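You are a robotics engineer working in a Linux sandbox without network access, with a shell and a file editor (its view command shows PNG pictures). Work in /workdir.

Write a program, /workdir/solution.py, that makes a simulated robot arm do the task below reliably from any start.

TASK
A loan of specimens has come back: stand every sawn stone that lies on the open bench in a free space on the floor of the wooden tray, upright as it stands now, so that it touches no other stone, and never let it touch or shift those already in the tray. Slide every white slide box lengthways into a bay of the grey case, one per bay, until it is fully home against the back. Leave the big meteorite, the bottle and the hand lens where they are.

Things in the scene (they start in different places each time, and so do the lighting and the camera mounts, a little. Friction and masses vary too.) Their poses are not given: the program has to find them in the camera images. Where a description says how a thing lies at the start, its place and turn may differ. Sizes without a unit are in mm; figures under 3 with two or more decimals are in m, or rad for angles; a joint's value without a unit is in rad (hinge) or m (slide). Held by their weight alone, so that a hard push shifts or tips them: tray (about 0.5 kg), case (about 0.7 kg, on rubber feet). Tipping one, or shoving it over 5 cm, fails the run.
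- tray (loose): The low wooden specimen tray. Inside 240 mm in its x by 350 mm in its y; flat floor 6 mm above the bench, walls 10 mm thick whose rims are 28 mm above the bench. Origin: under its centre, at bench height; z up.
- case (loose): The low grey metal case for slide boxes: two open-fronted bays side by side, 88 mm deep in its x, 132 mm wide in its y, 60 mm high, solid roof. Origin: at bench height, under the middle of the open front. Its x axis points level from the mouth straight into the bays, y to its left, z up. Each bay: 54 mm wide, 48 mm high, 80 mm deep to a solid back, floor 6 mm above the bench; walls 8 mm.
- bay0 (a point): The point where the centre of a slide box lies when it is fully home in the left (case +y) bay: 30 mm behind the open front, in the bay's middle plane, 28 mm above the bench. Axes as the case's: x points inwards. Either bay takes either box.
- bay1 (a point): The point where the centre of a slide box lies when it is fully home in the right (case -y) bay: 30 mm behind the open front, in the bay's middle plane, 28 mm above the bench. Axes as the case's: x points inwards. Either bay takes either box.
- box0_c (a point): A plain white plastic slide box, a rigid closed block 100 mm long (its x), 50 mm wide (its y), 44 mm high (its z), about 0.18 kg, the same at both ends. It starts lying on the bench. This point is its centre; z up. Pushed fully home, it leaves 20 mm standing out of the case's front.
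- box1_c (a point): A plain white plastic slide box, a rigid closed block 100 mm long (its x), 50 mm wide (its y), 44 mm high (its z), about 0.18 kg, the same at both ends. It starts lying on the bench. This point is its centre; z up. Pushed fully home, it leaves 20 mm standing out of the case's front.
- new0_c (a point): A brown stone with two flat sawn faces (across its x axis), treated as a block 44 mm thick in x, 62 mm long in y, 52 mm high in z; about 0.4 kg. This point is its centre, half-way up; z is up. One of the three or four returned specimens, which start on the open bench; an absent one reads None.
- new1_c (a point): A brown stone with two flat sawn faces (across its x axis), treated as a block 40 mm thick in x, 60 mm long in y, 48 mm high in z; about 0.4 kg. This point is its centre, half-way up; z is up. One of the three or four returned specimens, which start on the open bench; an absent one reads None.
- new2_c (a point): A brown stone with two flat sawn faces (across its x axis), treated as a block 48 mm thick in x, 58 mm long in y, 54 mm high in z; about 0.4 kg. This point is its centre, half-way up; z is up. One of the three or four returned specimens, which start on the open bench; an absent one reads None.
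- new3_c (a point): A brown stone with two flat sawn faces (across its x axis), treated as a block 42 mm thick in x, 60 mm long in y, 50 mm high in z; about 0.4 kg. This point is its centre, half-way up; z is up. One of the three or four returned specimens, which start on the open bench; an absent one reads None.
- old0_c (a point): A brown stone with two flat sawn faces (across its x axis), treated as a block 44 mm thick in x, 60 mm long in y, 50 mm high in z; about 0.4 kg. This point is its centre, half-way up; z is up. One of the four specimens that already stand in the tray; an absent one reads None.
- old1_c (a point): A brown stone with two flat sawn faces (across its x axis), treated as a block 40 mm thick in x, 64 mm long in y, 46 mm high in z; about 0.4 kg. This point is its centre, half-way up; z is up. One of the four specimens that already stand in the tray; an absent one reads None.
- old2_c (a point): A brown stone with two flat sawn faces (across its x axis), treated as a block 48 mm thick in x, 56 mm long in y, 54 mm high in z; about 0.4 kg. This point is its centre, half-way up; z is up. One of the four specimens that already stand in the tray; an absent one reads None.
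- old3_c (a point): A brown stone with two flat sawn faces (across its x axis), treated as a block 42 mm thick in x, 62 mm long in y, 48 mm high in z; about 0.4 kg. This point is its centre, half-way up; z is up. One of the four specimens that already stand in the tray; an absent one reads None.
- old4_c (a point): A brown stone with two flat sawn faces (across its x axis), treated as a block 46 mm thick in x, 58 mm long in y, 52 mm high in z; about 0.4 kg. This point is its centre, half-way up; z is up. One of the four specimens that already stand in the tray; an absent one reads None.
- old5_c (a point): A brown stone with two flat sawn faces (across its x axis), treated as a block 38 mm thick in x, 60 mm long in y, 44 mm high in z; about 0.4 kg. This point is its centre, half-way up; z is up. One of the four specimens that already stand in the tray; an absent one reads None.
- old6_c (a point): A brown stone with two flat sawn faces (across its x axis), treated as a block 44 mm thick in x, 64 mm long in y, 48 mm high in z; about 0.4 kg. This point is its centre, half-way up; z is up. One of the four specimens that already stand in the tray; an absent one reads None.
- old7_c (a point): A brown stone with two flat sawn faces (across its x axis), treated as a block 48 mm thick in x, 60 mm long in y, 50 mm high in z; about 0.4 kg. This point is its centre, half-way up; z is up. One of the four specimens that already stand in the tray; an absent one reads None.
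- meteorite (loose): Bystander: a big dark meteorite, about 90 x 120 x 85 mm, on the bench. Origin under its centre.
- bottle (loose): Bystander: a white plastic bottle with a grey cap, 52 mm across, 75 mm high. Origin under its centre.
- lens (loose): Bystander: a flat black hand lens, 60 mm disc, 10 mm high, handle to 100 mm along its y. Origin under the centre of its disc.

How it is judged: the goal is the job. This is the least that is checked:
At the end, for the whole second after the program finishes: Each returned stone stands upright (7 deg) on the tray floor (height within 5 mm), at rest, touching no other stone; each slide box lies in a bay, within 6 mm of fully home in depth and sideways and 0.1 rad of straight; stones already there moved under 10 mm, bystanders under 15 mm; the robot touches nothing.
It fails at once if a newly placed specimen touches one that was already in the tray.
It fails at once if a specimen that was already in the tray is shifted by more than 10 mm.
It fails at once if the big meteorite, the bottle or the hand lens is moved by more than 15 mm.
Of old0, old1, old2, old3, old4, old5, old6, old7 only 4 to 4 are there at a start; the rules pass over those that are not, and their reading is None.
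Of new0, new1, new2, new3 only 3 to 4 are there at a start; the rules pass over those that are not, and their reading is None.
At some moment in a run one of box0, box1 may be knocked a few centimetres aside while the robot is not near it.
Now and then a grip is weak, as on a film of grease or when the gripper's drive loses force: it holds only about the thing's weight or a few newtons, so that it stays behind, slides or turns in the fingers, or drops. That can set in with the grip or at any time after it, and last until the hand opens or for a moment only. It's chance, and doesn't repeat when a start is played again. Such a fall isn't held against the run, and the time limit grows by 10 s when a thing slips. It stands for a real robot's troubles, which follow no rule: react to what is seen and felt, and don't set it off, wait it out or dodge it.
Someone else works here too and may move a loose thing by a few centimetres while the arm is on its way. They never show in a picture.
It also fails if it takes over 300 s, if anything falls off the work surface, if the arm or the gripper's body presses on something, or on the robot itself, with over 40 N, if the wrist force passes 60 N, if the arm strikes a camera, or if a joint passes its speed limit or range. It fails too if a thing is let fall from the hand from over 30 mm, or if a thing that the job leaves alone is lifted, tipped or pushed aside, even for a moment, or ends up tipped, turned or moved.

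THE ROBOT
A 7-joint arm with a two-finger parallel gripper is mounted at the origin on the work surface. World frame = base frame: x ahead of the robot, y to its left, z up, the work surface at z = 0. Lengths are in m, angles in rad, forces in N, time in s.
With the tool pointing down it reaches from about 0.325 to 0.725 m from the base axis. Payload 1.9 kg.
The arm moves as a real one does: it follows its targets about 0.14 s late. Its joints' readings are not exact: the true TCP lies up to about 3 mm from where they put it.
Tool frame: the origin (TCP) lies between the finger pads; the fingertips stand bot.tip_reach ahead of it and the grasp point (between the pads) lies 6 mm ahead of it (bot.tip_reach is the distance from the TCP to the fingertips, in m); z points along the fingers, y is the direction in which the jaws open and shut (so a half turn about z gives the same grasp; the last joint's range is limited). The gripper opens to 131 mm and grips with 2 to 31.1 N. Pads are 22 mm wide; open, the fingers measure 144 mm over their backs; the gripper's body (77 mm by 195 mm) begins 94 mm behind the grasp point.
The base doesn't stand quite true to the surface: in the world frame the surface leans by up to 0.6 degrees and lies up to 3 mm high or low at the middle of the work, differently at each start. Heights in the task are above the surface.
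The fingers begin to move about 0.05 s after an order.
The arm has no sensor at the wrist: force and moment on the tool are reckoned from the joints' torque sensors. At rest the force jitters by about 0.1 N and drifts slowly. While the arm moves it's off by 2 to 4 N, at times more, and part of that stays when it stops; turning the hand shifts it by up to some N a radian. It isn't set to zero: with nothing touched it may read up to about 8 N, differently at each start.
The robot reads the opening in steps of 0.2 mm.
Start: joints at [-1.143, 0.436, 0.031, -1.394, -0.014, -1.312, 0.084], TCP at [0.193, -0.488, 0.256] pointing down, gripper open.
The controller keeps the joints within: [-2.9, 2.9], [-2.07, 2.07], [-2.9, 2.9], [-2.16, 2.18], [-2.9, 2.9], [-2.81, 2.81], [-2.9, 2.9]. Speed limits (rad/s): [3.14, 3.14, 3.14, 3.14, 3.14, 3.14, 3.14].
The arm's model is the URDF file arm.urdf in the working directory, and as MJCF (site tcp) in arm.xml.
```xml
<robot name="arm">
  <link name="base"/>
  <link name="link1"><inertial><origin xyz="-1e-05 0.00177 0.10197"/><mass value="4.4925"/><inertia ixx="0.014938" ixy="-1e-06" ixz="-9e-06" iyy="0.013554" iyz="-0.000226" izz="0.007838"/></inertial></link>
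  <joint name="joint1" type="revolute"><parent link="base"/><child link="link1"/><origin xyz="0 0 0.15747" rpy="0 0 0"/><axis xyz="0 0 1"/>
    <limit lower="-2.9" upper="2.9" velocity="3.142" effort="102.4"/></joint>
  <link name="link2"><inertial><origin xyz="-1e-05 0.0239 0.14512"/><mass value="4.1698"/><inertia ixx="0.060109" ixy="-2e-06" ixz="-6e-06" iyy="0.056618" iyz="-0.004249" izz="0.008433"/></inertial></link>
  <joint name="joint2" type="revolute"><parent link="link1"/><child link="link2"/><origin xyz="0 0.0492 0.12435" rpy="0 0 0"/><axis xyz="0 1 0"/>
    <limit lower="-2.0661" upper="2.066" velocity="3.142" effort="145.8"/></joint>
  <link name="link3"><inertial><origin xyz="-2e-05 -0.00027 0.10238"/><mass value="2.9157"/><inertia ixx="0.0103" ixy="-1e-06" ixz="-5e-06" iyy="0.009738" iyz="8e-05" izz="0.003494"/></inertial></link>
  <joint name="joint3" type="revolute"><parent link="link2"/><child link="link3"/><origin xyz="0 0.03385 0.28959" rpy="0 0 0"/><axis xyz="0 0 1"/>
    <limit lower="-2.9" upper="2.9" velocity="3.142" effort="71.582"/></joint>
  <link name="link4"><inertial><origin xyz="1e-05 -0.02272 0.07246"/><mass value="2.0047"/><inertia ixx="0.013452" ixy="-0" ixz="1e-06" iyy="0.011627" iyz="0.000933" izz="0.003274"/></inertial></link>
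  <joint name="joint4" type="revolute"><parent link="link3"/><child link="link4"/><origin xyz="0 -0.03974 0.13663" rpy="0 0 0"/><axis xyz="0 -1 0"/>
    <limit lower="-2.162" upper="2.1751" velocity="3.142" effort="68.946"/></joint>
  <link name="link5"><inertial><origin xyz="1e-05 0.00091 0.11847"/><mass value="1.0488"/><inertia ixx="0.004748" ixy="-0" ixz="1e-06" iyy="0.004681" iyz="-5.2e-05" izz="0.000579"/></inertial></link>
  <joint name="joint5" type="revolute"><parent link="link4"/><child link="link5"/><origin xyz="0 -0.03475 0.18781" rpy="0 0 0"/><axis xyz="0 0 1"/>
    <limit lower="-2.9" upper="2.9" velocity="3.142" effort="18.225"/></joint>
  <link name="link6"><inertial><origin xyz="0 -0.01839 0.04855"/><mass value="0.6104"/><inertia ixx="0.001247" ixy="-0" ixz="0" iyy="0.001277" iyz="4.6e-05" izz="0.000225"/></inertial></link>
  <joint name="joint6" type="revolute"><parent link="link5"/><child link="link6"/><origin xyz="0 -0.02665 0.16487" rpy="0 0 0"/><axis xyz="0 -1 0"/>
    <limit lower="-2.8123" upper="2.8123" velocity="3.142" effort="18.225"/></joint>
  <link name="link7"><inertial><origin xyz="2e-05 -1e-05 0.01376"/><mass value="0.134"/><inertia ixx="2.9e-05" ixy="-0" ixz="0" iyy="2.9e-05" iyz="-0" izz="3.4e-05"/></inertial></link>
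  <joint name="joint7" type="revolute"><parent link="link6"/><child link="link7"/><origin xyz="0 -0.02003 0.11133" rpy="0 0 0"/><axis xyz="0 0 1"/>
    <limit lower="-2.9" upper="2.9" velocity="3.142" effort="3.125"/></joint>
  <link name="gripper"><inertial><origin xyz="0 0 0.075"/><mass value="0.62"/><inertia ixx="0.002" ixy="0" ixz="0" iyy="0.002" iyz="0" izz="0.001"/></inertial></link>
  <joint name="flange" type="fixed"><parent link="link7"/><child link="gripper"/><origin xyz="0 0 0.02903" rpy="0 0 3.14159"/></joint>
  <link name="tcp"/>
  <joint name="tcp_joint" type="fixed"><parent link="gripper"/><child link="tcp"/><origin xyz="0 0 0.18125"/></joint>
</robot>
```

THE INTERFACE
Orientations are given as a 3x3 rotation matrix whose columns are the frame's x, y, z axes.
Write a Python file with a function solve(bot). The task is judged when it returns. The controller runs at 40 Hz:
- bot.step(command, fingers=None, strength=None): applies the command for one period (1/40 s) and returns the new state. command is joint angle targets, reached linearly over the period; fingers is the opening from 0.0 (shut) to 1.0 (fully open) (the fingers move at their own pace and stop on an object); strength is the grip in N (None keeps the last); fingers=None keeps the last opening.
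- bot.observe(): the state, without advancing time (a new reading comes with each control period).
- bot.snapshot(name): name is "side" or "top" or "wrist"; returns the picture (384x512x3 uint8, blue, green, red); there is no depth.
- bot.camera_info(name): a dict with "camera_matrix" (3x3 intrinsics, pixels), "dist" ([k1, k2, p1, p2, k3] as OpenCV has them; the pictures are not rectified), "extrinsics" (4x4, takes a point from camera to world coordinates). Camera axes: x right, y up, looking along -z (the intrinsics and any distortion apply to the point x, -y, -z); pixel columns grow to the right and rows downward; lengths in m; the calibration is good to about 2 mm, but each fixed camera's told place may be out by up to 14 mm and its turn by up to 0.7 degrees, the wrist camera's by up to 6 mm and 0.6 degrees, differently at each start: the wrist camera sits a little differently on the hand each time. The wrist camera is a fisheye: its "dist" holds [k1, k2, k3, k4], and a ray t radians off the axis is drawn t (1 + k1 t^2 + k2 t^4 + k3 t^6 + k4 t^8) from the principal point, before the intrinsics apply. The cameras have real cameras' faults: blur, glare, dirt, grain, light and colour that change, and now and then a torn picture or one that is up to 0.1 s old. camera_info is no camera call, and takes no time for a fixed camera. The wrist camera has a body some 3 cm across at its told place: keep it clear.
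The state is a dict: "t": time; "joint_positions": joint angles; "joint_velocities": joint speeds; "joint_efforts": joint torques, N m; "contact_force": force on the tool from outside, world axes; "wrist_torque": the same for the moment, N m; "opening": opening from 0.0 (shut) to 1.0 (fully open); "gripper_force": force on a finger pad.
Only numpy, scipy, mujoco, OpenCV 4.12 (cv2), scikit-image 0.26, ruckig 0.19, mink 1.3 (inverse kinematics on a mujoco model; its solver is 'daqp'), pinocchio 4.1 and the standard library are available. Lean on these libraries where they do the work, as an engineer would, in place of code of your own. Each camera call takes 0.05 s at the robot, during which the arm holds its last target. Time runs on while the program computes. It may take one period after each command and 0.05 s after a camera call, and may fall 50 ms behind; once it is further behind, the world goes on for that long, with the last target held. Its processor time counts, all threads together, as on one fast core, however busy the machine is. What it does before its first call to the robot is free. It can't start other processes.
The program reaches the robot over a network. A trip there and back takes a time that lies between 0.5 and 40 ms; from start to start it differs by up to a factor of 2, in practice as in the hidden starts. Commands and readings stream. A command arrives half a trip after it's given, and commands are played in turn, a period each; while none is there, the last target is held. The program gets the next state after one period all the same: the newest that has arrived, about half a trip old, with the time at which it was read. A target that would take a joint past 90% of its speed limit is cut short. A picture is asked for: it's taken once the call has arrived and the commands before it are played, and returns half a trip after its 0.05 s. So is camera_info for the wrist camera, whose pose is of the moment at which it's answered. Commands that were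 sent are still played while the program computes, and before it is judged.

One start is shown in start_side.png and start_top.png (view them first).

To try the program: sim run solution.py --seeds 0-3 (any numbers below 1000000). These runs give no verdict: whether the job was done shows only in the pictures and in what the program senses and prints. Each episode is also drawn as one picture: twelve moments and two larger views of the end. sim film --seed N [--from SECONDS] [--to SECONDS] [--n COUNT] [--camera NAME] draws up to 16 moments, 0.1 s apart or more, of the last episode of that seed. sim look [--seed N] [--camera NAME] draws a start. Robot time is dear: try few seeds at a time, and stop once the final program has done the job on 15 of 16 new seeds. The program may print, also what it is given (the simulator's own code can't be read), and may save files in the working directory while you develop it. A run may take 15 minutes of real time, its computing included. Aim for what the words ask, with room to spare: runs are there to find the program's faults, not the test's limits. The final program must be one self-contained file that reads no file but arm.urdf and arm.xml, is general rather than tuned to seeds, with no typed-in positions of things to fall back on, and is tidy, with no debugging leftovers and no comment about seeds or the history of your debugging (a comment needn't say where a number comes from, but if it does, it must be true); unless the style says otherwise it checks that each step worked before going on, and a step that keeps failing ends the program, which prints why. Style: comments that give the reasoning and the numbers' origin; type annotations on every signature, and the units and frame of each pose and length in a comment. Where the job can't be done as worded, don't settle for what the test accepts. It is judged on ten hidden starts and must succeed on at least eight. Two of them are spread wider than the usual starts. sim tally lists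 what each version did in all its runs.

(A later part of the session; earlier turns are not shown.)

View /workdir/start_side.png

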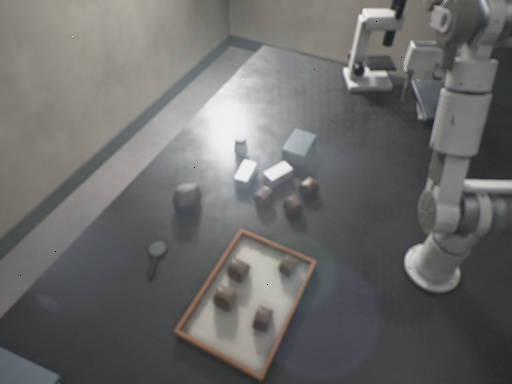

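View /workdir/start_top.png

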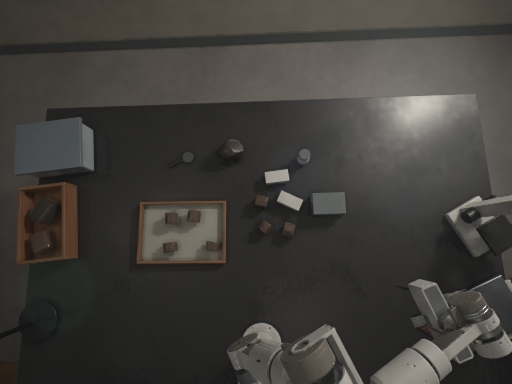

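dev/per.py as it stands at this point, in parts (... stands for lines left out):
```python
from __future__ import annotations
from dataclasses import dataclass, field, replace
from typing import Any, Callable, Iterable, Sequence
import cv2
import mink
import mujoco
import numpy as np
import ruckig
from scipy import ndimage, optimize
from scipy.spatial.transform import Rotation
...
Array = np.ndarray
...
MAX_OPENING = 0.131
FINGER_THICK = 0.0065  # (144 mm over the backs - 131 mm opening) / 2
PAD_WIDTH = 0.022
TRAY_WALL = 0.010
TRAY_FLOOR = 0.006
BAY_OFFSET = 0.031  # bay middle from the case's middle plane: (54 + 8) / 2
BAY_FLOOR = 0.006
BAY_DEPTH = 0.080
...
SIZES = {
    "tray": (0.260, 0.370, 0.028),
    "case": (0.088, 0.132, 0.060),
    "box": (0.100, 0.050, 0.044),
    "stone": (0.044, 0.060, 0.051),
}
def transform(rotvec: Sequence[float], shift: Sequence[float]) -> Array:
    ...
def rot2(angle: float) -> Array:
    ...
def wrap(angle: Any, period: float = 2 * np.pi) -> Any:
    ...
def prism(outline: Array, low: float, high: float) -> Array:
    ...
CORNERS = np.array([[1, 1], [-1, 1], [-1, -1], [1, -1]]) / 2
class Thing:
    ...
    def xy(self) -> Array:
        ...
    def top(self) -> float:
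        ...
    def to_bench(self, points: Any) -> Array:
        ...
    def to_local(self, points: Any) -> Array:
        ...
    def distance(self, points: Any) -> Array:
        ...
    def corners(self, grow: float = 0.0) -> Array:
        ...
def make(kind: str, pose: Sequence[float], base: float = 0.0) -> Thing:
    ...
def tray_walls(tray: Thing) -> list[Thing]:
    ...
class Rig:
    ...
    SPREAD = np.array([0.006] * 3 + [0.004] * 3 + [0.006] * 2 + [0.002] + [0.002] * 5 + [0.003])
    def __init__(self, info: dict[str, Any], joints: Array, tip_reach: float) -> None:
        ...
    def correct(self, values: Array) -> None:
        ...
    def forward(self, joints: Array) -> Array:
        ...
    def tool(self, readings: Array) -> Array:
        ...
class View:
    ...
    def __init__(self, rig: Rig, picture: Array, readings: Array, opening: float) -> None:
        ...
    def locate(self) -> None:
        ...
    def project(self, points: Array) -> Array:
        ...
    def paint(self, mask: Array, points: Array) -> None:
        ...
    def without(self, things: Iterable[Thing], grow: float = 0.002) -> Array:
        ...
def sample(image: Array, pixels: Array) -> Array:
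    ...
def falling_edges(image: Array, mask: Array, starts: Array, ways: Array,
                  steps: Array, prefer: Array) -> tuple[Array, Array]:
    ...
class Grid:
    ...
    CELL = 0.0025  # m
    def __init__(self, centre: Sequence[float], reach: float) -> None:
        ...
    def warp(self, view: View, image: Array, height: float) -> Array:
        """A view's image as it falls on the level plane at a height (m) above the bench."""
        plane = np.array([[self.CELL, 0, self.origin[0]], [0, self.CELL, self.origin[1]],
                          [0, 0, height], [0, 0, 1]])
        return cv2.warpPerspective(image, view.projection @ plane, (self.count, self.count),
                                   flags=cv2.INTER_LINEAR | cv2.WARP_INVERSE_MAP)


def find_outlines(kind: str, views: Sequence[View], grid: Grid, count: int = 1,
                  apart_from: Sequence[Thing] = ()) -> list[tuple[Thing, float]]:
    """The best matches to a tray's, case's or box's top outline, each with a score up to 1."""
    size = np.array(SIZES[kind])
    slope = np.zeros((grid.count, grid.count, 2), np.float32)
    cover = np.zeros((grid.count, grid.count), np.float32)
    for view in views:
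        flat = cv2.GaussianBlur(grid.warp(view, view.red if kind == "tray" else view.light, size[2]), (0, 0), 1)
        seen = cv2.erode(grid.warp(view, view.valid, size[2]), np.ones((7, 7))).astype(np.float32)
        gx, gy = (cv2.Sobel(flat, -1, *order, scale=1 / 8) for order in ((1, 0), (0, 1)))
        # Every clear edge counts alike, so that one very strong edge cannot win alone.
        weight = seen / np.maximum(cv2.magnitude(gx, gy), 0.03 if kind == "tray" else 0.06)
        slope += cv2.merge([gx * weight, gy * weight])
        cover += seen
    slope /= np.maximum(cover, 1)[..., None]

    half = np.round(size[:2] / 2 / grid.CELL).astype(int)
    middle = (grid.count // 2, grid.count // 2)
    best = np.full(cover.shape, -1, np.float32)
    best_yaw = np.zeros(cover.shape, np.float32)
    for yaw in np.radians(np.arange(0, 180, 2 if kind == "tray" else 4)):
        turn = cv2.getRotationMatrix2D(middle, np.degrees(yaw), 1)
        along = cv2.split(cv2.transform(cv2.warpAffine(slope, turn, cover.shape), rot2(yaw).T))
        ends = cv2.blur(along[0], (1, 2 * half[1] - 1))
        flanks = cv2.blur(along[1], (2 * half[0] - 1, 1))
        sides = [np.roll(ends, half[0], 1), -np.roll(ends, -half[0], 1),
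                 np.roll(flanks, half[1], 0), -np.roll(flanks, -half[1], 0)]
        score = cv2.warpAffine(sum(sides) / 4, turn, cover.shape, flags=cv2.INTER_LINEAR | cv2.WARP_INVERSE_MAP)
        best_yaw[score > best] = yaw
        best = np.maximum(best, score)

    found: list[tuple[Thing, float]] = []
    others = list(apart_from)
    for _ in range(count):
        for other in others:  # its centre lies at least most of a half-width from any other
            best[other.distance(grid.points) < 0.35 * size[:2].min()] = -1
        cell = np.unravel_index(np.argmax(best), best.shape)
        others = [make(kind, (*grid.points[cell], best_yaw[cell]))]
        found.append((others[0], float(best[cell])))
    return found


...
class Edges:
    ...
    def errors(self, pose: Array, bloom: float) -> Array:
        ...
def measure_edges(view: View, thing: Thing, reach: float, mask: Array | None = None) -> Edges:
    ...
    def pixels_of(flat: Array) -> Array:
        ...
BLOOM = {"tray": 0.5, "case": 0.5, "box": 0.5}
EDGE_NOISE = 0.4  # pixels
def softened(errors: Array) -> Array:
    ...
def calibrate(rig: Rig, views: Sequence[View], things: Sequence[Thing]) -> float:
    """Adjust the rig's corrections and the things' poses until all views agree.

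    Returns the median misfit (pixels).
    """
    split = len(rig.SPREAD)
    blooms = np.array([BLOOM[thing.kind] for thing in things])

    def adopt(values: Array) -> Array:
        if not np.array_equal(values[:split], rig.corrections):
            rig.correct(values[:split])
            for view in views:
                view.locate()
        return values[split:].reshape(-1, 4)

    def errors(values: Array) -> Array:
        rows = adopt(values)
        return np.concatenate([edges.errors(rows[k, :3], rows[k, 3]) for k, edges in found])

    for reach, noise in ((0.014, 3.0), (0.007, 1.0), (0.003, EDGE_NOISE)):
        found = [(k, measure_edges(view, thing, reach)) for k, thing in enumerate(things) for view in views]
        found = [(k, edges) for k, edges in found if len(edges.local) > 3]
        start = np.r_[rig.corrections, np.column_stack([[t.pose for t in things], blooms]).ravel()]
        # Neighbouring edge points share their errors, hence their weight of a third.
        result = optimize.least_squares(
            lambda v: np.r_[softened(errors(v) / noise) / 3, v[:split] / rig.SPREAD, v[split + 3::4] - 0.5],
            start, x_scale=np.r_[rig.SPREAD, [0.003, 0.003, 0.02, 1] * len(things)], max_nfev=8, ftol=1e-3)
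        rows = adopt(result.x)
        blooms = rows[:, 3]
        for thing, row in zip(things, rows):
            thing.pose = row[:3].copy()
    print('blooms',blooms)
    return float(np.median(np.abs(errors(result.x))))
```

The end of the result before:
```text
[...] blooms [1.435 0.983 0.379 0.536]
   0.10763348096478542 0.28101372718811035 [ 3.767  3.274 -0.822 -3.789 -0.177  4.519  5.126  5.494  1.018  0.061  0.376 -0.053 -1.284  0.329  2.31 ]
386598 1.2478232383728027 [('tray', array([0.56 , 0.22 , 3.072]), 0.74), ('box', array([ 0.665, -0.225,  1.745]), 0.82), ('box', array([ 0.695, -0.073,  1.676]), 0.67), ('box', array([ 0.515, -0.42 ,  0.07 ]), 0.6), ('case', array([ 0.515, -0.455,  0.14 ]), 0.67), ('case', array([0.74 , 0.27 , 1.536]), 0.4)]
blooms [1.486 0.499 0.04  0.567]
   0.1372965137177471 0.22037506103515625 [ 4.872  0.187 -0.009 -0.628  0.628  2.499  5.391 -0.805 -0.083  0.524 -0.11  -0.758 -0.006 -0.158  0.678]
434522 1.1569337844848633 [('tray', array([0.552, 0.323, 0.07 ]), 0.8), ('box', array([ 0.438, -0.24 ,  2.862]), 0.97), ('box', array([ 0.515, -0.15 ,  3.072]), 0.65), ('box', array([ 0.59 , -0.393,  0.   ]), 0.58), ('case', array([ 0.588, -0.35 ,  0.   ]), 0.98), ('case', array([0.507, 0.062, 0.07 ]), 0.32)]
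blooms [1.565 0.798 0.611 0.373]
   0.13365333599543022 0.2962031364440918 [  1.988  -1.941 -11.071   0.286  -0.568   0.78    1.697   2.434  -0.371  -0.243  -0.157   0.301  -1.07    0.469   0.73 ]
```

```bash
cd /workdir; cat > dev/arm.py <<'E'


# ---------------------------------------------------------------- moving the arm

PERIOD = 0.025  # s


class Arm:
    """Straight-line motion of the tool.

    A hand pose is (x, y, z, yaw, tilt): the TCP in the bench frame (m), the heading of the tool's
    x axis, which is the camera's side, and the outward swing of the fingers from straight down (rad).
    """

    def __init__(self, bot: Any) -> None:
        self.bot = bot
        self.state: dict[str, Any] = bot.observe()
        self.joints = np.array(self.state["joint_positions"])  # last command (rad)
        self.rig = Rig(bot.camera_info("wrist"), self.joints, bot.tip_reach)
        self.solver = mink.Configuration(self.rig.model)
        self.reach_task = mink.FrameTask("tcp", "site", position_cost=1.0, orientation_cost=0.5)
        # Holding joint 3 at zero removes the redundancy, so the arm's errors repeat from visit to visit.
        self.posture = mink.PostureTask(self.rig.model, cost=np.array([0, 0, 1.0, 0, 0, 0, 0]))
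        self.posture.set_target(np.zeros(7))
        self.pose = self.pose_at(self.joints)  # last commanded hand pose

    @property
    def gap(self) -> float:
        """Distance between the pads (m)."""
        return self.state["opening"] * MAX_OPENING

    def pose_at(self, readings: Array) -> Array:
        """The hand pose for joint readings (rad), its yaw within half a turn of radial."""
        tool = self.rig.tool(readings)
        bearing = np.arctan2(tool[1, 3], tool[0, 3])
        yaw = bearing + wrap(np.arctan2(tool[1, 0], tool[0, 0]) - bearing)
        return np.array([*tool[:3, 3], yaw, np.arcsin(tool[2, 0])])

    def inverse(self, pose: Array, rounds: int = 3) -> Array:
        """Joint targets (rad) for a hand pose, starting from the last command."""
        tool = np.eye(4)
        tool[:3, :3] = Rotation.from_euler("ZYX", (pose[3], -pose[4], np.pi)).as_matrix()
        tool[:3, 3] = pose[:3]
        self.reach_task.set_target(mink.SE3.from_matrix(self.rig.bench @ tool))
        self.solver.update(self.joints + self.rig.zeros)
        for _ in range(rounds):
            speeds = mink.solve_ik(self.solver, [self.reach_task, self.posture], 1.0, "daqp", damping=1e-5)
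            self.solver.integrate_inplace(speeds, 1.0)
        return self.solver.q - self.rig.zeros

    def command(self, joints: Array) -> None:
        """Go to joint targets (rad), over more than one period if they are far."""
        most = 2.2 * PERIOD  # 70 % of the speed limit
        count = max(1, int(np.ceil(np.abs(joints - self.joints).max() / most)))
        for target in np.linspace(self.joints, joints, count + 1)[1:]:
            self.state = self.bot.step(target)
        self.joints = joints

    def wait(self, seconds: float) -> None:
        """Hold still."""
        for _ in range(round(seconds / PERIOD)):
            self.command(self.joints)

    def move(self, goal: Sequence[float], speed: float = 0.4, push: float = 1.2,
             stop: Callable[[], bool] | None = None) -> bool:
        """Move straight to a hand pose at up to a speed (m/s) and acceleration (m/s^2).

        Returns False if the stop condition cut the move short.
        """
        goal = np.array(goal, float)
        order = ruckig.InputParameter(1)
        change = goal - self.pose
        length, turn = max(np.linalg.norm(change[:3]), 1e-6), max(np.abs(change[3:]).max(), 1e-6)
        order.target_position = [1.0]
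        order.max_velocity = [min(speed / length, 1.6 / turn)]
        order.max_acceleration = [min(push / length, 4.0 / turn)]
        order.max_jerk = [10 * order.max_acceleration[0]]
        course = ruckig.Trajectory(1)
        ruckig.Ruckig(1).calculate(order, course)
        start = self.pose
        for time in np.arange(PERIOD, course.duration + PERIOD, PERIOD):
            self.pose = start + change * course.at_time(min(time, course.duration))[0][0]
            self.command(self.inverse(self.pose))
            if stop is not None and stop():
                return False
        return True

    def look(self) -> View:
        """Let the arm come to rest and take a picture."""
        self.wait(0.3)  # the arm's lag, plus the age that a picture may have
        for _ in range(20):
            if np.abs(self.state["joint_velocities"]).max() < 0.012:
                break
            self.wait(PERIOD)
        self.wait(0.1)
        # The median of three frames, brought to one brightness, removes a torn one and some grain.
        frames = [self.bot.snapshot("wrist").astype(np.float32) for _ in range(3)]
        levels = np.array([frame.mean() for frame in frames]) + 1e-3
        a, b, c = (frame * float(np.median(levels) / level) for frame, level in zip(frames, levels))
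        picture = np.maximum(np.minimum(a, b), np.minimum(np.maximum(a, b), c))
        self.wait(PERIOD)
        return View(self.rig, picture, np.array(self.state["joint_positions"]), self.gap)

    def camera_over(self, xy: Sequence[float], height: float, yaw: float, tilt: float = 0.0) -> Array:
        """The hand pose that puts the camera above a bench point (m) at a height (m)."""
        offset = Rotation.from_euler("ZYX", (yaw, -tilt, np.pi)).apply(self.rig.mount[:3, 3])
        return np.array([*(np.append(xy, height) - offset), yaw, tilt])
E
cat > dev/p2.py <<'E'

import pickle
def solve(bot):
    arm=Arm(bot);out=[]
    V=View.__init__
    def init(self,rig,p,r,o):
        V(self,rig,p,r,o);out.append((p.astype(np.float16),r,o))
    View.__init__=init
    info=bot.camera_info('wrist');q0=arm.joints.copy()
    for az,r in ((-0.8,0.55),(-0.45,0.58),(-0.1,0.6),(0.25,0.6),(0.65,0.55)):
        g=arm.camera_over(r*np.array([np.cos(az),np.sin(az)]),0.56,az,0.3);arm.move(g);arm.look();print(g,arm.joints,arm.state['t'])
    for xy,h,yaw in (((0.5,0.3),0.45,2.2),((0.62,0.1),0.5,-1.3),((0.6,-0.15),0.5,1.4),((0.55,-0.35),0.4,-2.0)):
        g=arm.camera_over(xy,h,yaw,0.0);arm.move(g);arm.look();print(g,arm.joints,arm.state['t'])
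    K=bot.camera_info('top')['extrinsics']
    pickle.dump((info,q0,out),open('data/v_%d.pkl'%int(abs(K[0,3]*1e6)),'wb'));print(int(abs(K[0,3]*1e6)))
E
cat dev/per.py dev/arm.py dev/p2.py > dev/run2.py; sim run dev/run2.py --seeds 1
```

```text
seed 1: ran (21.17 s)
  peaks (forces smoothed over 0.04 s; joint_speed as a share of its limit): {'wrist_N': 1.01, 'joint_speed': 0.64}
  printed:
    [ 0.35025483 -0.38657062  0.38193082 -0.8         0.3       ] [-7.52911400e-01  1.70965904e-01  1.28993457e-18 -1.43765609e+00
     -1.47425875e-02 -1.23331758e+00  4.98727338e-02] 1.6833
    [ 0.48858746 -0.25608124  0.38193082 -0.45        0.3       ] [-4.06013488e-01  2.42703561e-01  3.55190281e-19 -1.34797183e+00
     -1.36881764e-02 -1.25121831e+00  4.63275415e-02] 3.2583
    [ 0.56667551 -0.07501683  0.38193082 -0.1         0.3       ] [-5.78638313e-02  2.91345958e-01 -9.48907529e-23 -1.28373393e+00
     -1.30470408e-02 -1.26678769e+00  4.41647528e-02] 4.8583
    [0.55804262 0.12384303 0.38193082 0.25       0.3       ] [ 2.92136169e-01  2.91345958e-01  7.27698073e-20 -1.28373393e+00
     -1.30470408e-02 -1.26678769e+00  4.41647528e-02] 6.4583
    [0.42596035 0.30111969 0.38193082 0.65       0.3       ] [ 6.97088600e-01  1.70965904e-01  1.84689673e-19 -1.43765609e+00
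     -1.47425872e-02 -1.23331758e+00  4.98727335e-02] 8.1083
    [0.56169405 0.24594656 0.28835549 2.2        0.        ] [ 4.74925169e-01  6.54468185e-01  4.13431022e-18 -9.44701662e-01
     -1.62427450e-13 -1.54242281e+00 -1.72507218e+00] 10.3583
    [ 0.58118724  0.17225994  0.33835549 -1.3         0.        ] [ 3.51071835e-01  6.38836255e-01  1.01666417e-18 -8.29762733e-01
      2.73996972e-14 -1.67299367e+00  1.65107449e+00] 13.7083
    [ 0.60420709 -0.23191599  0.33835549  1.4         0.        ] [-3.07558918e-01  7.87349393e-01  6.92448624e-17 -5.62325713e-01
     -2.64472234e-13 -1.79191755e+00 -1.70755626e+00] 16.5583
    [ 0.56686549 -0.26972868  0.23835549 -2.          0.        ] [-3.83360462e-01  7.07209402e-01  7.29355902e-22 -9.93982065e-01
      5.47937064e-13 -1.44040119e+00  1.61664219e+00] 19.85
    404970
seed 1 drawn, picture: /workdir/pics/film_10_1.png
1 run
```

```bash
cd /workdir; sed -i 's/;print(g,arm.joints,arm.state\[.t.\])//' dev/p2.py; cat dev/per.py dev/arm.py dev/p2.py > dev/run2.py; sim run dev/run2.py --seeds 2-7 | grep -v drawn
cat > dev/t2.py <<'E'
import sys,time,pickle,glob;sys.path.insert(0,'dev')
from per import *
np.set_printoptions(precision=3,suppress=True,linewidth=170)
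def load(f):
    info,q0,o=pickle.load(open(f'data/v_{f}.pkl','rb'))
    rig=Rig(info,q0,0.017)
    vs=[]
    for im,r,op in o:
        im=im.astype(np.float32)
        v=View(rig,im,r,op);v.im=cv2.remap(im,*rig.maps,1);vs.append(v)
    return rig,vs
F=(404970,411200,414498,406271,411193,442831,386598)
def scene(f,p=True):
    rig,vs=load(f);hi=vs[:5]
    t=time.time();g=Grid((0.5,0),0.65)
    tr=find_outlines('tray',hi,g);cs=find_outlines('case',hi,g,2,[tr[0][0]]);bx=find_outlines('box',hi,g,3,[tr[0][0],cs[0][0]])
    if p:print(f,[(a.kind,a.pose,round(s,2)) for a,s in tr+cs+bx])
    th=[tr[0][0],cs[0][0],bx[0][0],bx[1][0]]
    t=time.time();e=calibrate(rig,vs,th)
    if p:print('  ',e,time.time()-t,rig.corrections*1000)
    return rig,vs,th
if __name__=='__main__':
  rows=[]
  for f in F:
    rig,vs,th=scene(f);g=Grid((0.5,0),0.6);out=[]
    for ch,h in (('red',0.03),('light',0.05)):
      S=0;C=0
      for v in vs:
        m=g.warp(v,v.without(tray_walls(th[0])) if ch=='red' else v.valid,h).astype(np.float32);a=getattr(v,ch)
        S=S+m*g.warp(v,a-np.median(a),h);C=C+m
      M=S/np.maximum(C,1);out.append(np.clip(M*600+50 if ch=='red' else M*100+100,0,255).astype(np.uint8).T[::-1,::-1][60:340])
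    rows.append(np.hstack(out))
  rows.append(rows[0]*0)
  cv2.imwrite('m.png',np.hstack([np.vstack(rows[:4]),np.vstack(rows[4:])]))
E
OMP_NUM_THREADS=1 python dev/t2.py
```

View /workdir/m.png

```text
seed 2: ran (20.84 s)
  peaks (forces smoothed over 0.04 s; joint_speed as a share of its limit): {'wrist_N': 1.03, 'joint_speed': 0.64}
  printed:
    411200
seed 3: ran (20.91 s)
  peaks (forces smoothed over 0.04 s; joint_speed as a share of its limit): {'wrist_N': 1.03, 'joint_speed': 0.64}; upsets: ['new0 was moved 25 mm at 17.4 s']
  printed:
    414498
seed 4: ran (21.2 s)
  peaks (forces smoothed over 0.04 s; joint_speed as a share of its limit): {'wrist_N': 1.05, 'joint_speed': 0.64}
  printed:
    406271
seed 5: ran (20.96 s)
  peaks (forces smoothed over 0.04 s; joint_speed as a share of its limit): {'wrist_N': 0.97, 'joint_speed': 0.64}
  printed:
    411193
seed 6: ran (21.17 s)
  peaks (forces smoothed over 0.04 s; joint_speed as a share of its limit): {'wrist_N': 0.99, 'joint_speed': 0.64}
  printed:
    442831
seed 7: ran (21.28 s)
  peaks (forces smoothed over 0.04 s; joint_speed as a share of its limit): {'wrist_N': 1.03, 'joint_speed': 0.64}
  printed:
    386598
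6 run
404970 [('tray', array([0.405, 0.21 , 3.107]), 0.72), ('case', array([ 0.615, -0.275,  0.14 ]), 0.97), ('case', array([ 0.34 , -0.263,  2.513]), 0.45), ('box', array([ 0.453, -0.288,  2.374]), 0.98), ('box', array([ 0.355, -0.233,  2.443]), 0.97), ('box', array([ 0.615, -0.003,  1.536]), 0.5)]
blooms [1.189 0.601 0.435 0.398]
   0.1155944061772502 0.2795438766479492 [ 2.413  2.431 -3.171  2.189 -1.716  2.442  3.953  4.726 -0.059 -0.017  0.355 -0.267 -0.514 -0.853  0.375]
411200 [('tray', array([0.4  , 0.33 , 3.002]), 0.89), ('case', array([ 0.573, -0.33 ,  3.002]), 0.91), ('case', array([ 0.42 , -0.057,  2.723]), 0.39), ('box', array([ 0.432, -0.022,  2.723]), 0.97), ('box', array([ 0.562, -0.088,  1.885]), 0.95), ('box', array([ 0.812, -0.233,  2.932]), 0.43)]
blooms [0.726 0.256 0.399 0.311]
   0.1386333323420721 0.26946449279785156 [-0.739 -0.699 -9.945 -3.21  -3.751  0.72   6.425  4.791 -1.645  0.097  0.247 -0.381 -1.513 -1.759 -0.969]
414498 [('tray', array([0.5  , 0.31 , 0.035]), 0.88), ('case', array([ 0.5  , -0.468,  3.002]), 0.97), ('case', array([ 0.682, -0.142,  0.908]), 0.49), ('box', array([0.475, 0.065, 0.07 ]), 0.98), ('box', array([ 0.688, -0.12 ,  2.443]), 0.97), ('box', array([0.802, 0.118, 1.396]), 0.7)]
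blooms [1.44  0.346 0.274 0.611]
   0.17109788059468856 0.2528250217437744 [ 1.874  6.288 -3.577 -2.982  0.319  2.93   3.657 -0.174 -2.266 -0.319  0.543  0.267 -1.4   -1.033  0.796]
406271 [('tray', array([0.46 , 0.333, 3.002]), 0.84), ('case', array([ 0.552, -0.348,  3.072]), 0.98), ('case', array([ 0.685, -0.003,  3.002]), 0.4), ('box', array([0.71 , 0.012, 1.396]), 0.81), ('box', array([ 0.71 , -0.095,  1.466]), 0.8), ('box', array([0.833, 0.115, 2.025]), 0.53)]
blooms [ 1.089  0.53   0.049 -0.117]
   0.15522052984871698 0.2630000114440918 [ 1.462  2.277 -0.134 -2.05   2.307 -0.41   0.999  8.582  0.978  0.671  0.128 -1.477 -0.16  -1.604  0.224]
411193 [('tray', array([0.475, 0.355, 3.072]), 0.81), ('case', array([ 0.507, -0.455,  3.002]), 0.96), ('case', array([ 0.445, -0.083,  1.815]), 0.41), ('box', array([ 0.48 , -0.08 ,  2.094]), 0.95), ('box', array([ 0.71 , -0.078,  2.443]), 0.93), ('box', array([0.557, 0.012, 1.326]), 0.55)]
blooms [1.371 0.437 0.535 0.663]
   0.14705479752803247 0.2443077564239502 [-0.932  1.719 -9.165 -3.4    4.939  1.064  8.933  5.489 -1.318 -0.296  0.226 -0.424 -1.368 -1.698  0.585]
442831 [('tray', array([0.438, 0.36 , 3.107]), 0.78), ('case', array([ 0.6  , -0.362,  3.072]), 0.97), ('case', array([ 0.497, -0.027,  2.025]), 0.41), ('box', array([ 0.475, -0.017,  0.419]), 0.95), ('box', array([0.568, 0.047, 0.559]), 0.91), ('box', array([0.782, 0.142, 1.187]), 0.55)]
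blooms [1.203 0.655 0.62  0.471]
   0.1503979999439029 0.26335978507995605 [ 3.577  4.599 -2.586 -4.425  0.029  5.432  2.786  4.667  1.015  0.67   0.594 -0.222 -0.83  -0.62   1.622]
386598 [('tray', array([0.56 , 0.22 , 3.072]), 0.87), ('case', array([ 0.515, -0.455,  0.07 ]), 0.97), ('case', array([ 0.652, -0.078,  1.676]), 0.61), ('box', array([ 0.667, -0.228,  1.676]), 0.98), ('box', array([ 0.695, -0.075,  1.745]), 0.98), ('box', array([0.767, 0.155, 1.676]), 0.62)]
blooms [1.159 0.368 0.249 0.408]
   0.15839109809775165 0.2661857604980469 [ 5.417  0.506 -1.507 -0.956  0.453  3.217  9.482  1.062 -0.32   0.569  0.849 -0.578  0.449 -0.989  0.966]
```

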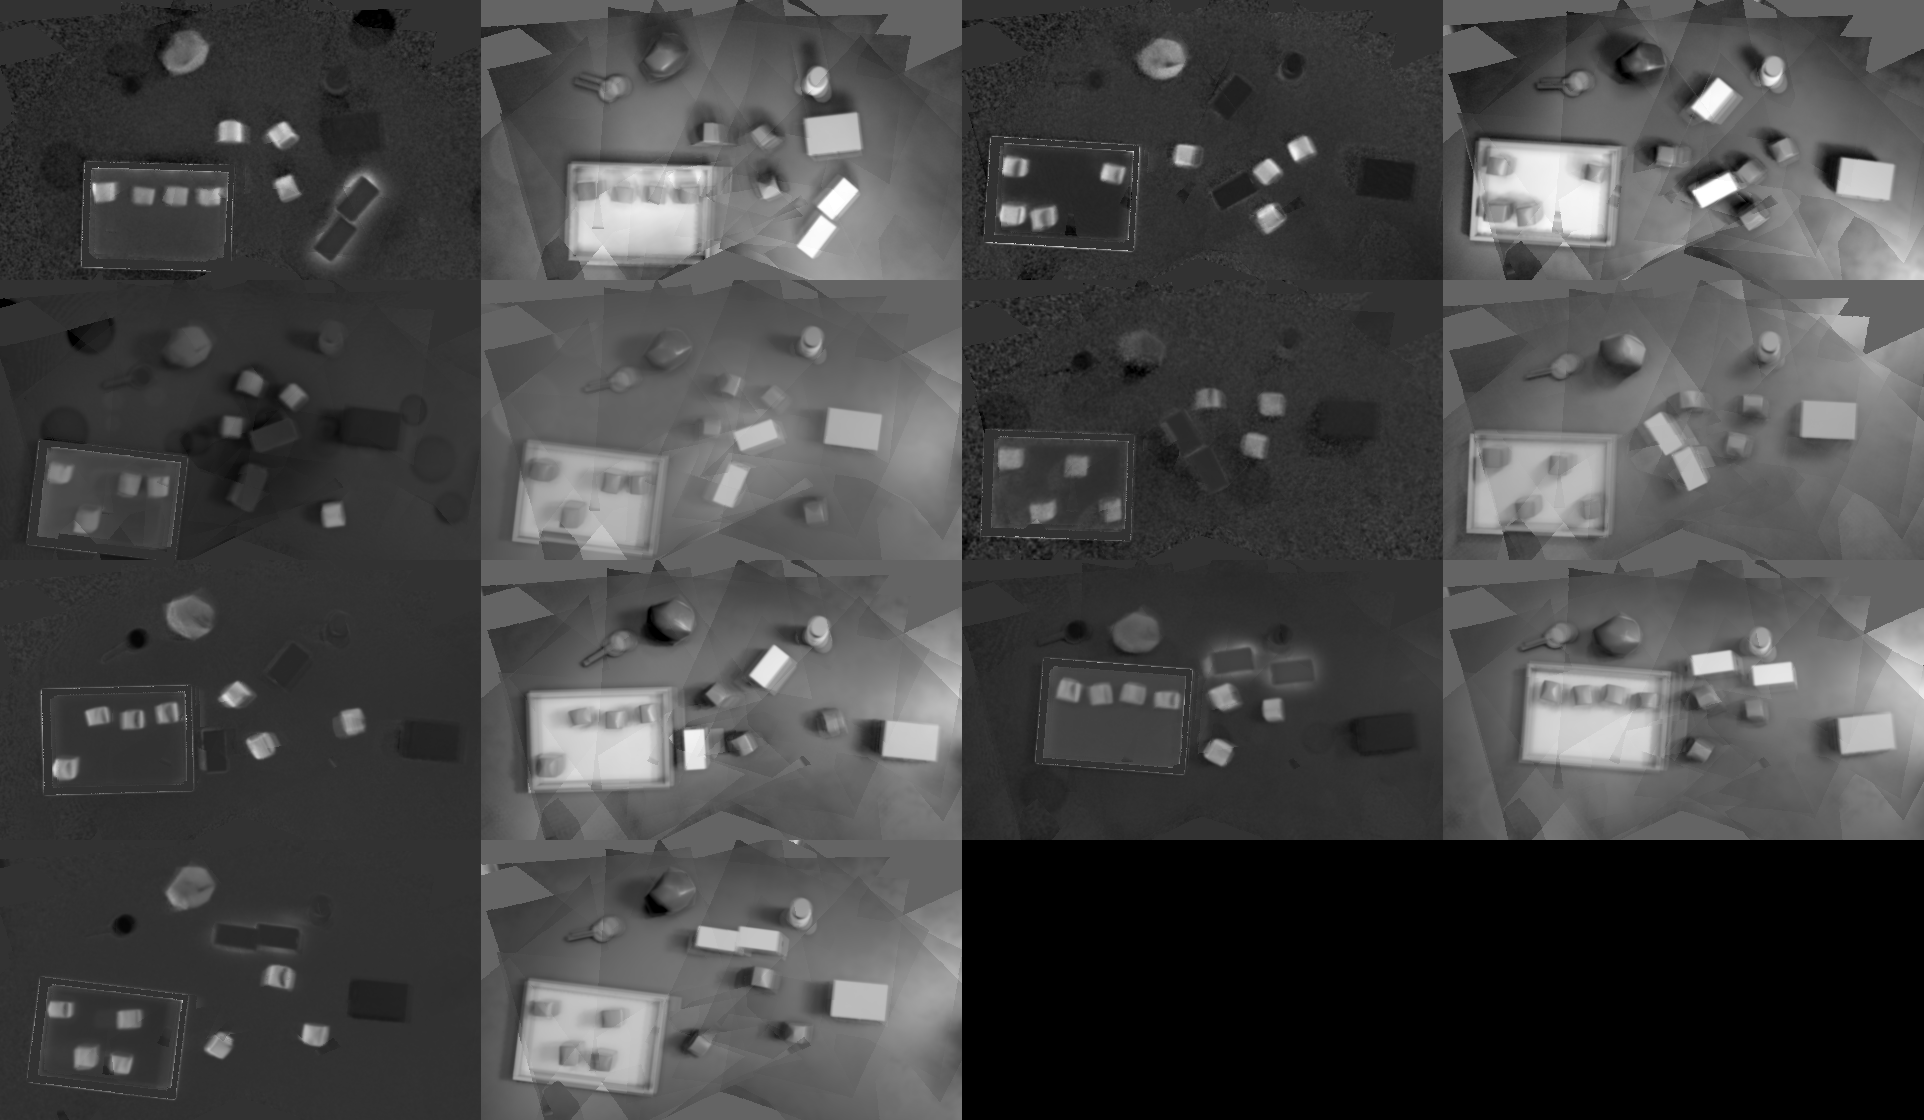

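```bash
cd /workdir; cat > dev/stone.py <<'E'


# ---------------------------------------------------------------- stones and bystanders


def redness_map(views: Sequence[View], grid: Grid, tray: Thing) -> tuple[Array, Array]:
    """The views' mean redness at half a stone's height, walls left out, and where it is known."""
    total, cover = np.zeros((2, grid.count, grid.count), np.float32)
    for view in views:
        seen = grid.warp(view, view.without(tray_walls(tray), 0.005), 0.03)
        total += seen * grid.warp(view, view.red, 0.03)
        cover += seen
    return total / np.maximum(cover, 1), cover > 0


def disc(diameter: float) -> Array:
    """A round kernel of a diameter (m) for a grid."""
    return cv2.getStructuringElement(cv2.MORPH_ELLIPSE, (2 * round(diameter / Grid.CELL / 2) + 1,) * 2)


def red_blobs(red: Array, grid: Grid, apart_from: Sequence[Thing]) -> list[tuple[Array, float]]:
    """Stone-sized red patches, strongest first: centre (m, bench frame) and contrast."""
    # Closing fills highlights, opening removes thin colour fringes, and what is wider than any
    # stone is background.
    red = cv2.morphologyEx(cv2.GaussianBlur(red, (0, 0), 1), cv2.MORPH_CLOSE, disc(0.010))
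    red = cv2.morphologyEx(red, cv2.MORPH_OPEN, disc(0.020))
    strength = cv2.GaussianBlur(cv2.morphologyEx(red, cv2.MORPH_TOPHAT, disc(0.075)), (0, 0), 5)
    peaks = np.argwhere((strength == cv2.dilate(strength, disc(0.060))) & (strength > 0.015))
    blobs = [(grid.points[r, c], float(strength[r, c])) for r, c in peaks]
    return sorted((b for b in blobs if all(t.distance(b[0]) > 0.005 for t in apart_from)), key=lambda b: -b[1])


def find_round(views: Sequence[View], grid: Grid, radius: float, height: float, contrast: float,
               apart_from: Sequence[Thing]) -> Array:
    """Centre (m, bench frame) of the best bright disc of a radius at a height (m)."""
    slope = slope_map(views, grid, "light", height, contrast)
    cells = np.arange(-16, 17) * grid.CELL
    x, y = np.meshgrid(cells, cells)
    ring = np.exp(-0.5 * ((np.hypot(x, y) - radius) / 0.002) ** 2) / radius
    score = -sum(cv2.filter2D(slope[..., k], -1, ring * way) for k, way in enumerate((x, y))) / (ring.sum() * radius)
    for other in apart_from:
        score[other.distance(grid.points) < 0.02] = -np.inf
    print('round',score.max())
    return grid.points[np.unravel_index(np.argmax(score), score.shape)]


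# A stone's outline seen from a sawn face, as shares of its length and height.
STONE_PROFILE = np.array([(0.40, 0.0), (0.48, 0.35), (0.40, 0.75), (0.15, 1.0)])
COMPASS = np.array([(np.cos(a), np.sin(a)) for a in np.linspace(0, 2 * np.pi, 72, endpoint=False)])


def stone_corners(pose: Array, size: Array, base: float, profile=STONE_PROFILE) -> Array:
    """Corners (m, bench frame) of a stone taken as its profile extruded between the sawn faces."""
    shares = np.array([(x, side * y, z) for x in (-0.5, 0.5) for side in (-1, 1) for y, z in profile])
    local = shares * size
    return np.column_stack([local[:, :2] @ rot2(pose[2]).T + pose[:2], local[:, 2] + base])


def stone_outline(view: View, stone: Thing, others: Sequence[Thing]) -> Array:
    """Pixels (N x 2) where the redness ends on rays from the stone's middle."""
    middle = np.append(stone.xy, stone.base + stone.size[2] / 2)
    scale = view.rig.matrix[0, 0] / np.linalg.norm(view.eye - middle)  # pixels per m
    ways = COMPASS[::2] if scale < 900 else COMPASS
    start = view.project(middle)
    steps = np.arange(0.012, 0.050, 0.5 / scale) * scale
    mask = view.without([t for t in others if t.kind == "wall"])
    if sample(mask, start[None, None])[0, 0] < 1:
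        return np.empty((0, 2))
    # Clipping at the stone's own typical redness keeps its facets from counting as edges.
    core = start + np.array([0.004, 0.009, 0.014])[:, None, None] * scale * ways
    ring = start + np.array([0.045, 0.055])[:, None, None] * scale * ways
    inner, outer = np.median(sample(view.red, core)), np.median(sample(view.red, ring))
    if inner - outer < 0.02:
        return np.empty((0, 2))
    image = np.clip((view.red - outer) / (inner - outer), 0, 0.8)
    where, fall = falling_edges(image, mask, np.tile(start, (len(ways), 1)), ways, steps, np.ones(len(steps)))
    return (start + where[:, None] * ways)[fall > 0.08]


def stone_errors(outlines, pose, size, base, profile=STONE_PROFILE, bloom=0.7):
    corners = stone_corners(pose, size, base, profile)
    parts = []
    for view, pixels in outlines:
        hull = cv2.convexHull(view.project(corners).astype(np.float32), returnPoints=False)[:, 0]
        polygon = view.project(corners[hull])
        sides = np.roll(polygon, -1, axis=0) - polygon
        normals = sides @ rot2(np.pi / 2) / np.linalg.norm(sides, axis=1, keepdims=True)
        outside = np.max(pixels @ normals.T - np.sum(polygon * normals, axis=1), axis=1) - bloom
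        parts.append(outside * np.linalg.norm(view.eye - corners.mean(axis=0)) / view.rig.matrix[0, 0])
    return np.concatenate(parts)
E
python - <<'E'
s=open('dev/per.py').read()
a=s.index('    slope = np.zeros((grid.count, grid.count, 2)');b=s.index('    half = np.round(size')
s=s[:a]+'''    slope = slope_map(views, grid, *(("red", size[2], 0.03) if kind == "tray" else ("light", size[2], 0.06)))
    shape = slope.shape[:2]
'''+s[b:]
s=s.replace('cover.shape','shape')
s=s.replace('def find_outlines(','''def slope_map(views: Sequence[View], grid: Grid, channel: str, height: float, clear: float) -> Array:
    """The views' mean gradient on the plane at a height (m): edges at that height reinforce.

    Gradients are scaled so that any above "clear" (per cell) has unit length; one very strong
    edge then cannot outvote the rest of an outline.
    """
    slope = np.zeros((grid.count, grid.count, 2), np.float32)
    cover = np.zeros((grid.count, grid.count), np.float32)
    for view in views:
        flat = cv2.GaussianBlur(grid.warp(view, getattr(view, channel), height), (0, 0), 1)
        seen = cv2.erode(grid.warp(view, view.valid, height), np.ones((7, 7))).astype(np.float32)
        gx, gy = (cv2.Sobel(flat, -1, *order, scale=1 / 8) for order in ((1, 0), (0, 1)))
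        weight = seen / np.maximum(cv2.magnitude(gx, gy), clear)
        slope += cv2.merge([gx * weight, gy * weight])
        cover += seen
    return slope / np.maximum(cover, 1)[..., None]


def find_outlines(''').replace("    print('blooms',blooms)\n","")
open('dev/per.py','w').write(s)
E
cat > dev/t3.py <<'E'
import sys;sys.path.insert(0,'dev')
from t2 import *
exec(open('dev/stone.py').read())
data=[];tiles=[]
for f in F:
    rig,vs,th=scene(f,False);g=Grid((0.5,0),0.65);t=time.time()
    red,known=redness_map(vs[:5],g,th[0])
    big=cv2.GaussianBlur(cv2.erode(cv2.GaussianBlur(red,(0,0),3),disc(0.06)),(0,0),4);big[th[0].distance(g.points)<0.02]=-1
    mp=g.points[np.unravel_index(big.argmax(),big.shape)];met=Thing('meteorite',np.r_[mp,0],np.array([.12,.12,.085]))
    bl=red_blobs(red,g,th[1:]+[met])
    print(f,'met',mp,big.max(),[(tuple(np.round(b[0],2).tolist()),round(b[1],3)) for b in bl[:11]],time.time()-t)
    st=[make('stone',np.r_[b[0],0],0.006*(th[0].distance(b[0])<0)) for b in bl if b[1]>0.4*bl[5][1]]
    bo=find_round(vs[:5],g,0.026,0.055,0.2,th+st+[met]);le=find_round(vs[:5],g,0.024,0.01,0.05,th+st+[met,make('stone',np.r_[bo,0])]);print('bottle',bo,'lens',le)
    for s in st:
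        ol=[(v,stone_outline(v,s,tray_walls(th[0]))) for v in vs[:7]];ol=[o for o in ol if len(o[1])>12]
        res=[]
        for y0 in np.arange(4)*np.pi/4:
            r=optimize.least_squares(lambda p:np.r_[softened(stone_errors(ol,p[:3],p[3:],s.base)/0.0015)/2,(p[3:]-s.size)/[.003,.002,.003]],np.r_[s.xy,y0,s.size],x_scale=[.003,.003,.1,.003,.003,.003],max_nfev=12,ftol=1e-3)
            res.append((r.cost,r.x))
        res.sort(key=lambda r:r[0]);p=res[0][1]
        alt=[c for c,x in res if abs(wrap(x[2]-p[2],np.pi))>0.5]
        print('   ',s.base,len(ol),p,'rel',round(wrap(p[2]-th[0].pose[2],np.pi),2),round(res[0][0],1),np.round(alt[:1],1))
        data.append((ol,p,s.base))
        v,px=min(ol,key=lambda o:np.linalg.norm(o[0].eye[:2]-s.xy));c=v.project(np.r_[s.xy,.03]);M=np.array([[3.5,0,100-3.5*c[0]],[0,3.5,100-3.5*c[1]]])
        im=cv2.warpAffine(np.clip(v.im*70/np.median(v.im),0,255).astype(np.uint8),M,(200,200),flags=cv2.INTER_CUBIC)
        for q in px@M[:,:2].T+M[:,2]:cv2.circle(im,tuple(np.round(q).astype(int)),1,(0,255,0),-1)
        C=(v.project(stone_corners(p[:3],p[3:],s.base))@M[:,:2].T+M[:,2]).astype(np.int32)
        for k in (0,8):cv2.polylines(im,[C[k+np.array([0,1,2,3,7,6,5,4])]],True,(255,128,0))
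        tiles.append(im)
while len(tiles)%8:tiles.append(tiles[0]*0)
cv2.imwrite('m.png',np.vstack([np.hstack(tiles[i:i+8]) for i in range(0,len(tiles),8)]))
E
OMP_NUM_THREADS=1 python dev/t3.py
```

View /workdir/m.png

```text
404970 met [0.812 0.135] 0.053913448 [((0.62, 0.02), 0.191), ((0.62, -0.1), 0.187), ((0.49, -0.12), 0.155), ((0.46, 0.07), 0.119), ((0.48, 0.34), 0.11), ((0.46, 0.16), 0.106), ((0.46, 0.24), 0.088), ((0.51, -0.32), 0.07), ((0.5, -0.28), 0.069), ((0.3, -0.19), 0.055), ((0.4, -0.31), 0.053)] 0.0768589973449707
round 0.44345282312426887
round 0.9987676089891271
bottle [ 0.747 -0.237] lens [0.747 0.277]
    0.0 6 [ 0.622  0.024 -0.034  0.044  0.057  0.054] rel -0.0 24.8 [30.2]
    0.0 3 [ 0.615 -0.102  0.625  0.043  0.057  0.049] rel 0.66 9.5 [16.2]
    0.0 2 [ 0.48  -0.119  2.004  0.043  0.06   0.051] rel -1.11 8.1 [12.3]
    0.006 5 [0.463 0.078 0.03  0.04  0.056 0.049] rel 0.06 21.0 [24.9]
    0.006 3 [0.472 0.343 0.033 0.041 0.058 0.05 ] rel 0.06 9.3 [22.6]
    0.006 4 [ 0.463  0.161 -0.088  0.039  0.057  0.051] rel -0.06 25.4 [35.1]
    0.006 3 [0.463 0.243 3.01  0.035 0.057 0.048] rel -0.1 18.9 [26.]
    0.0 2 [ 0.526 -0.334  0.817  0.044  0.06   0.051] rel 0.85 13.2 [13.9]
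    0.0 1 [ 0.497 -0.259  2.46   0.045  0.06   0.051] rel -0.65 8.1 [8.2]
    0.0 2 [ 0.318 -0.203  0.819  0.042  0.06   0.05 ] rel 0.85 24.8 [25.1]
    0.0 2 [ 0.394 -0.314  0.827  0.043  0.06   0.051] rel 0.86 11.1 [11.1]
411200 met [0.787 0.12 ] 0.029576268 [((0.36, -0.23), 0.124), ((0.69, -0.03), 0.098), ((0.58, 0.02), 0.09), ((0.66, -0.14), 0.081), ((0.47, 0.45), 0.078), ((0.43, 0.2), 0.06), ((0.44, 0.27), 0.044), ((0.35, 0.37), 0.036), ((0.33, 0.49), 0.027), ((0.31, 0.21), 0.018), ((0.81, -0.24), 0.015)] 0.07149195671081543
round 0.33469816843382283
round 0.9967666066454134
bottle [ 0.792 -0.225] lens [0.718 0.247]
    0.0 3 [ 0.361 -0.231  1.728  0.043  0.058  0.05 ] rel -1.29 15.6 [26.3]
    0.0 4 [ 0.693 -0.025 -0.334  0.042  0.058  0.054] rel -0.21 22.3 [25.]
    0.0 5 [0.583 0.022 1.43  0.039 0.056 0.051] rel 1.55 27.1 [29.2]
    0.0 4 [ 0.662 -0.13   0.794  0.038  0.056  0.049] rel 0.91 22.2 [32.5]
    0.006 3 [ 0.472  0.457 -0.24   0.04   0.059  0.048] rel -0.12 16.5 [24.2]
    0.006 4 [ 0.438  0.207 -0.046  0.04   0.055  0.05 ] rel 0.07 27.2 [31.9]
    0.006 3 [ 0.444  0.28  -0.255  0.044  0.059  0.051] rel -0.13 20.6 [23.5]
    0.006 2 [ 0.353  0.386 -0.13   0.04   0.059  0.047] rel -0.01 14.6 [17.2]
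Traceback (most recent call last):
  File "/workdir/dev/t3.py", line 18, in <module>
    r=optimize.least_squares(lambda p:np.r_[softened(stone_errors(ol,p[:3],p[3:],s.base)/0.0015)/2,(p[3:]-s.size)/[.003,.002,.003]],np.r_[s.xy,y0,s.size],x_scale=[.003,.003,.1,.003,.003,.003],max_nfev=12,ftol=1e-3)
  File "/workdir/dev/t3.py", line 18, in <lambda>
    r=optimize.least_squares(lambda p:np.r_[softened(stone_errors(ol,p[:3],p[3:],s.base)/0.0015)/2,(p[3:]-s.size)/[.003,.002,.003]],np.r_[s.xy,y0,s.size],x_scale=[.003,.003,.1,.003,.003,.003],max_nfev=12,ftol=1e-3)
                                                     ~~~~~~~~~~~~^^^^^^^^^^^^^^^^^^^^^^^
  File "<string>", line 90, in stone_errors
ValueError: need at least one array to concatenate
```

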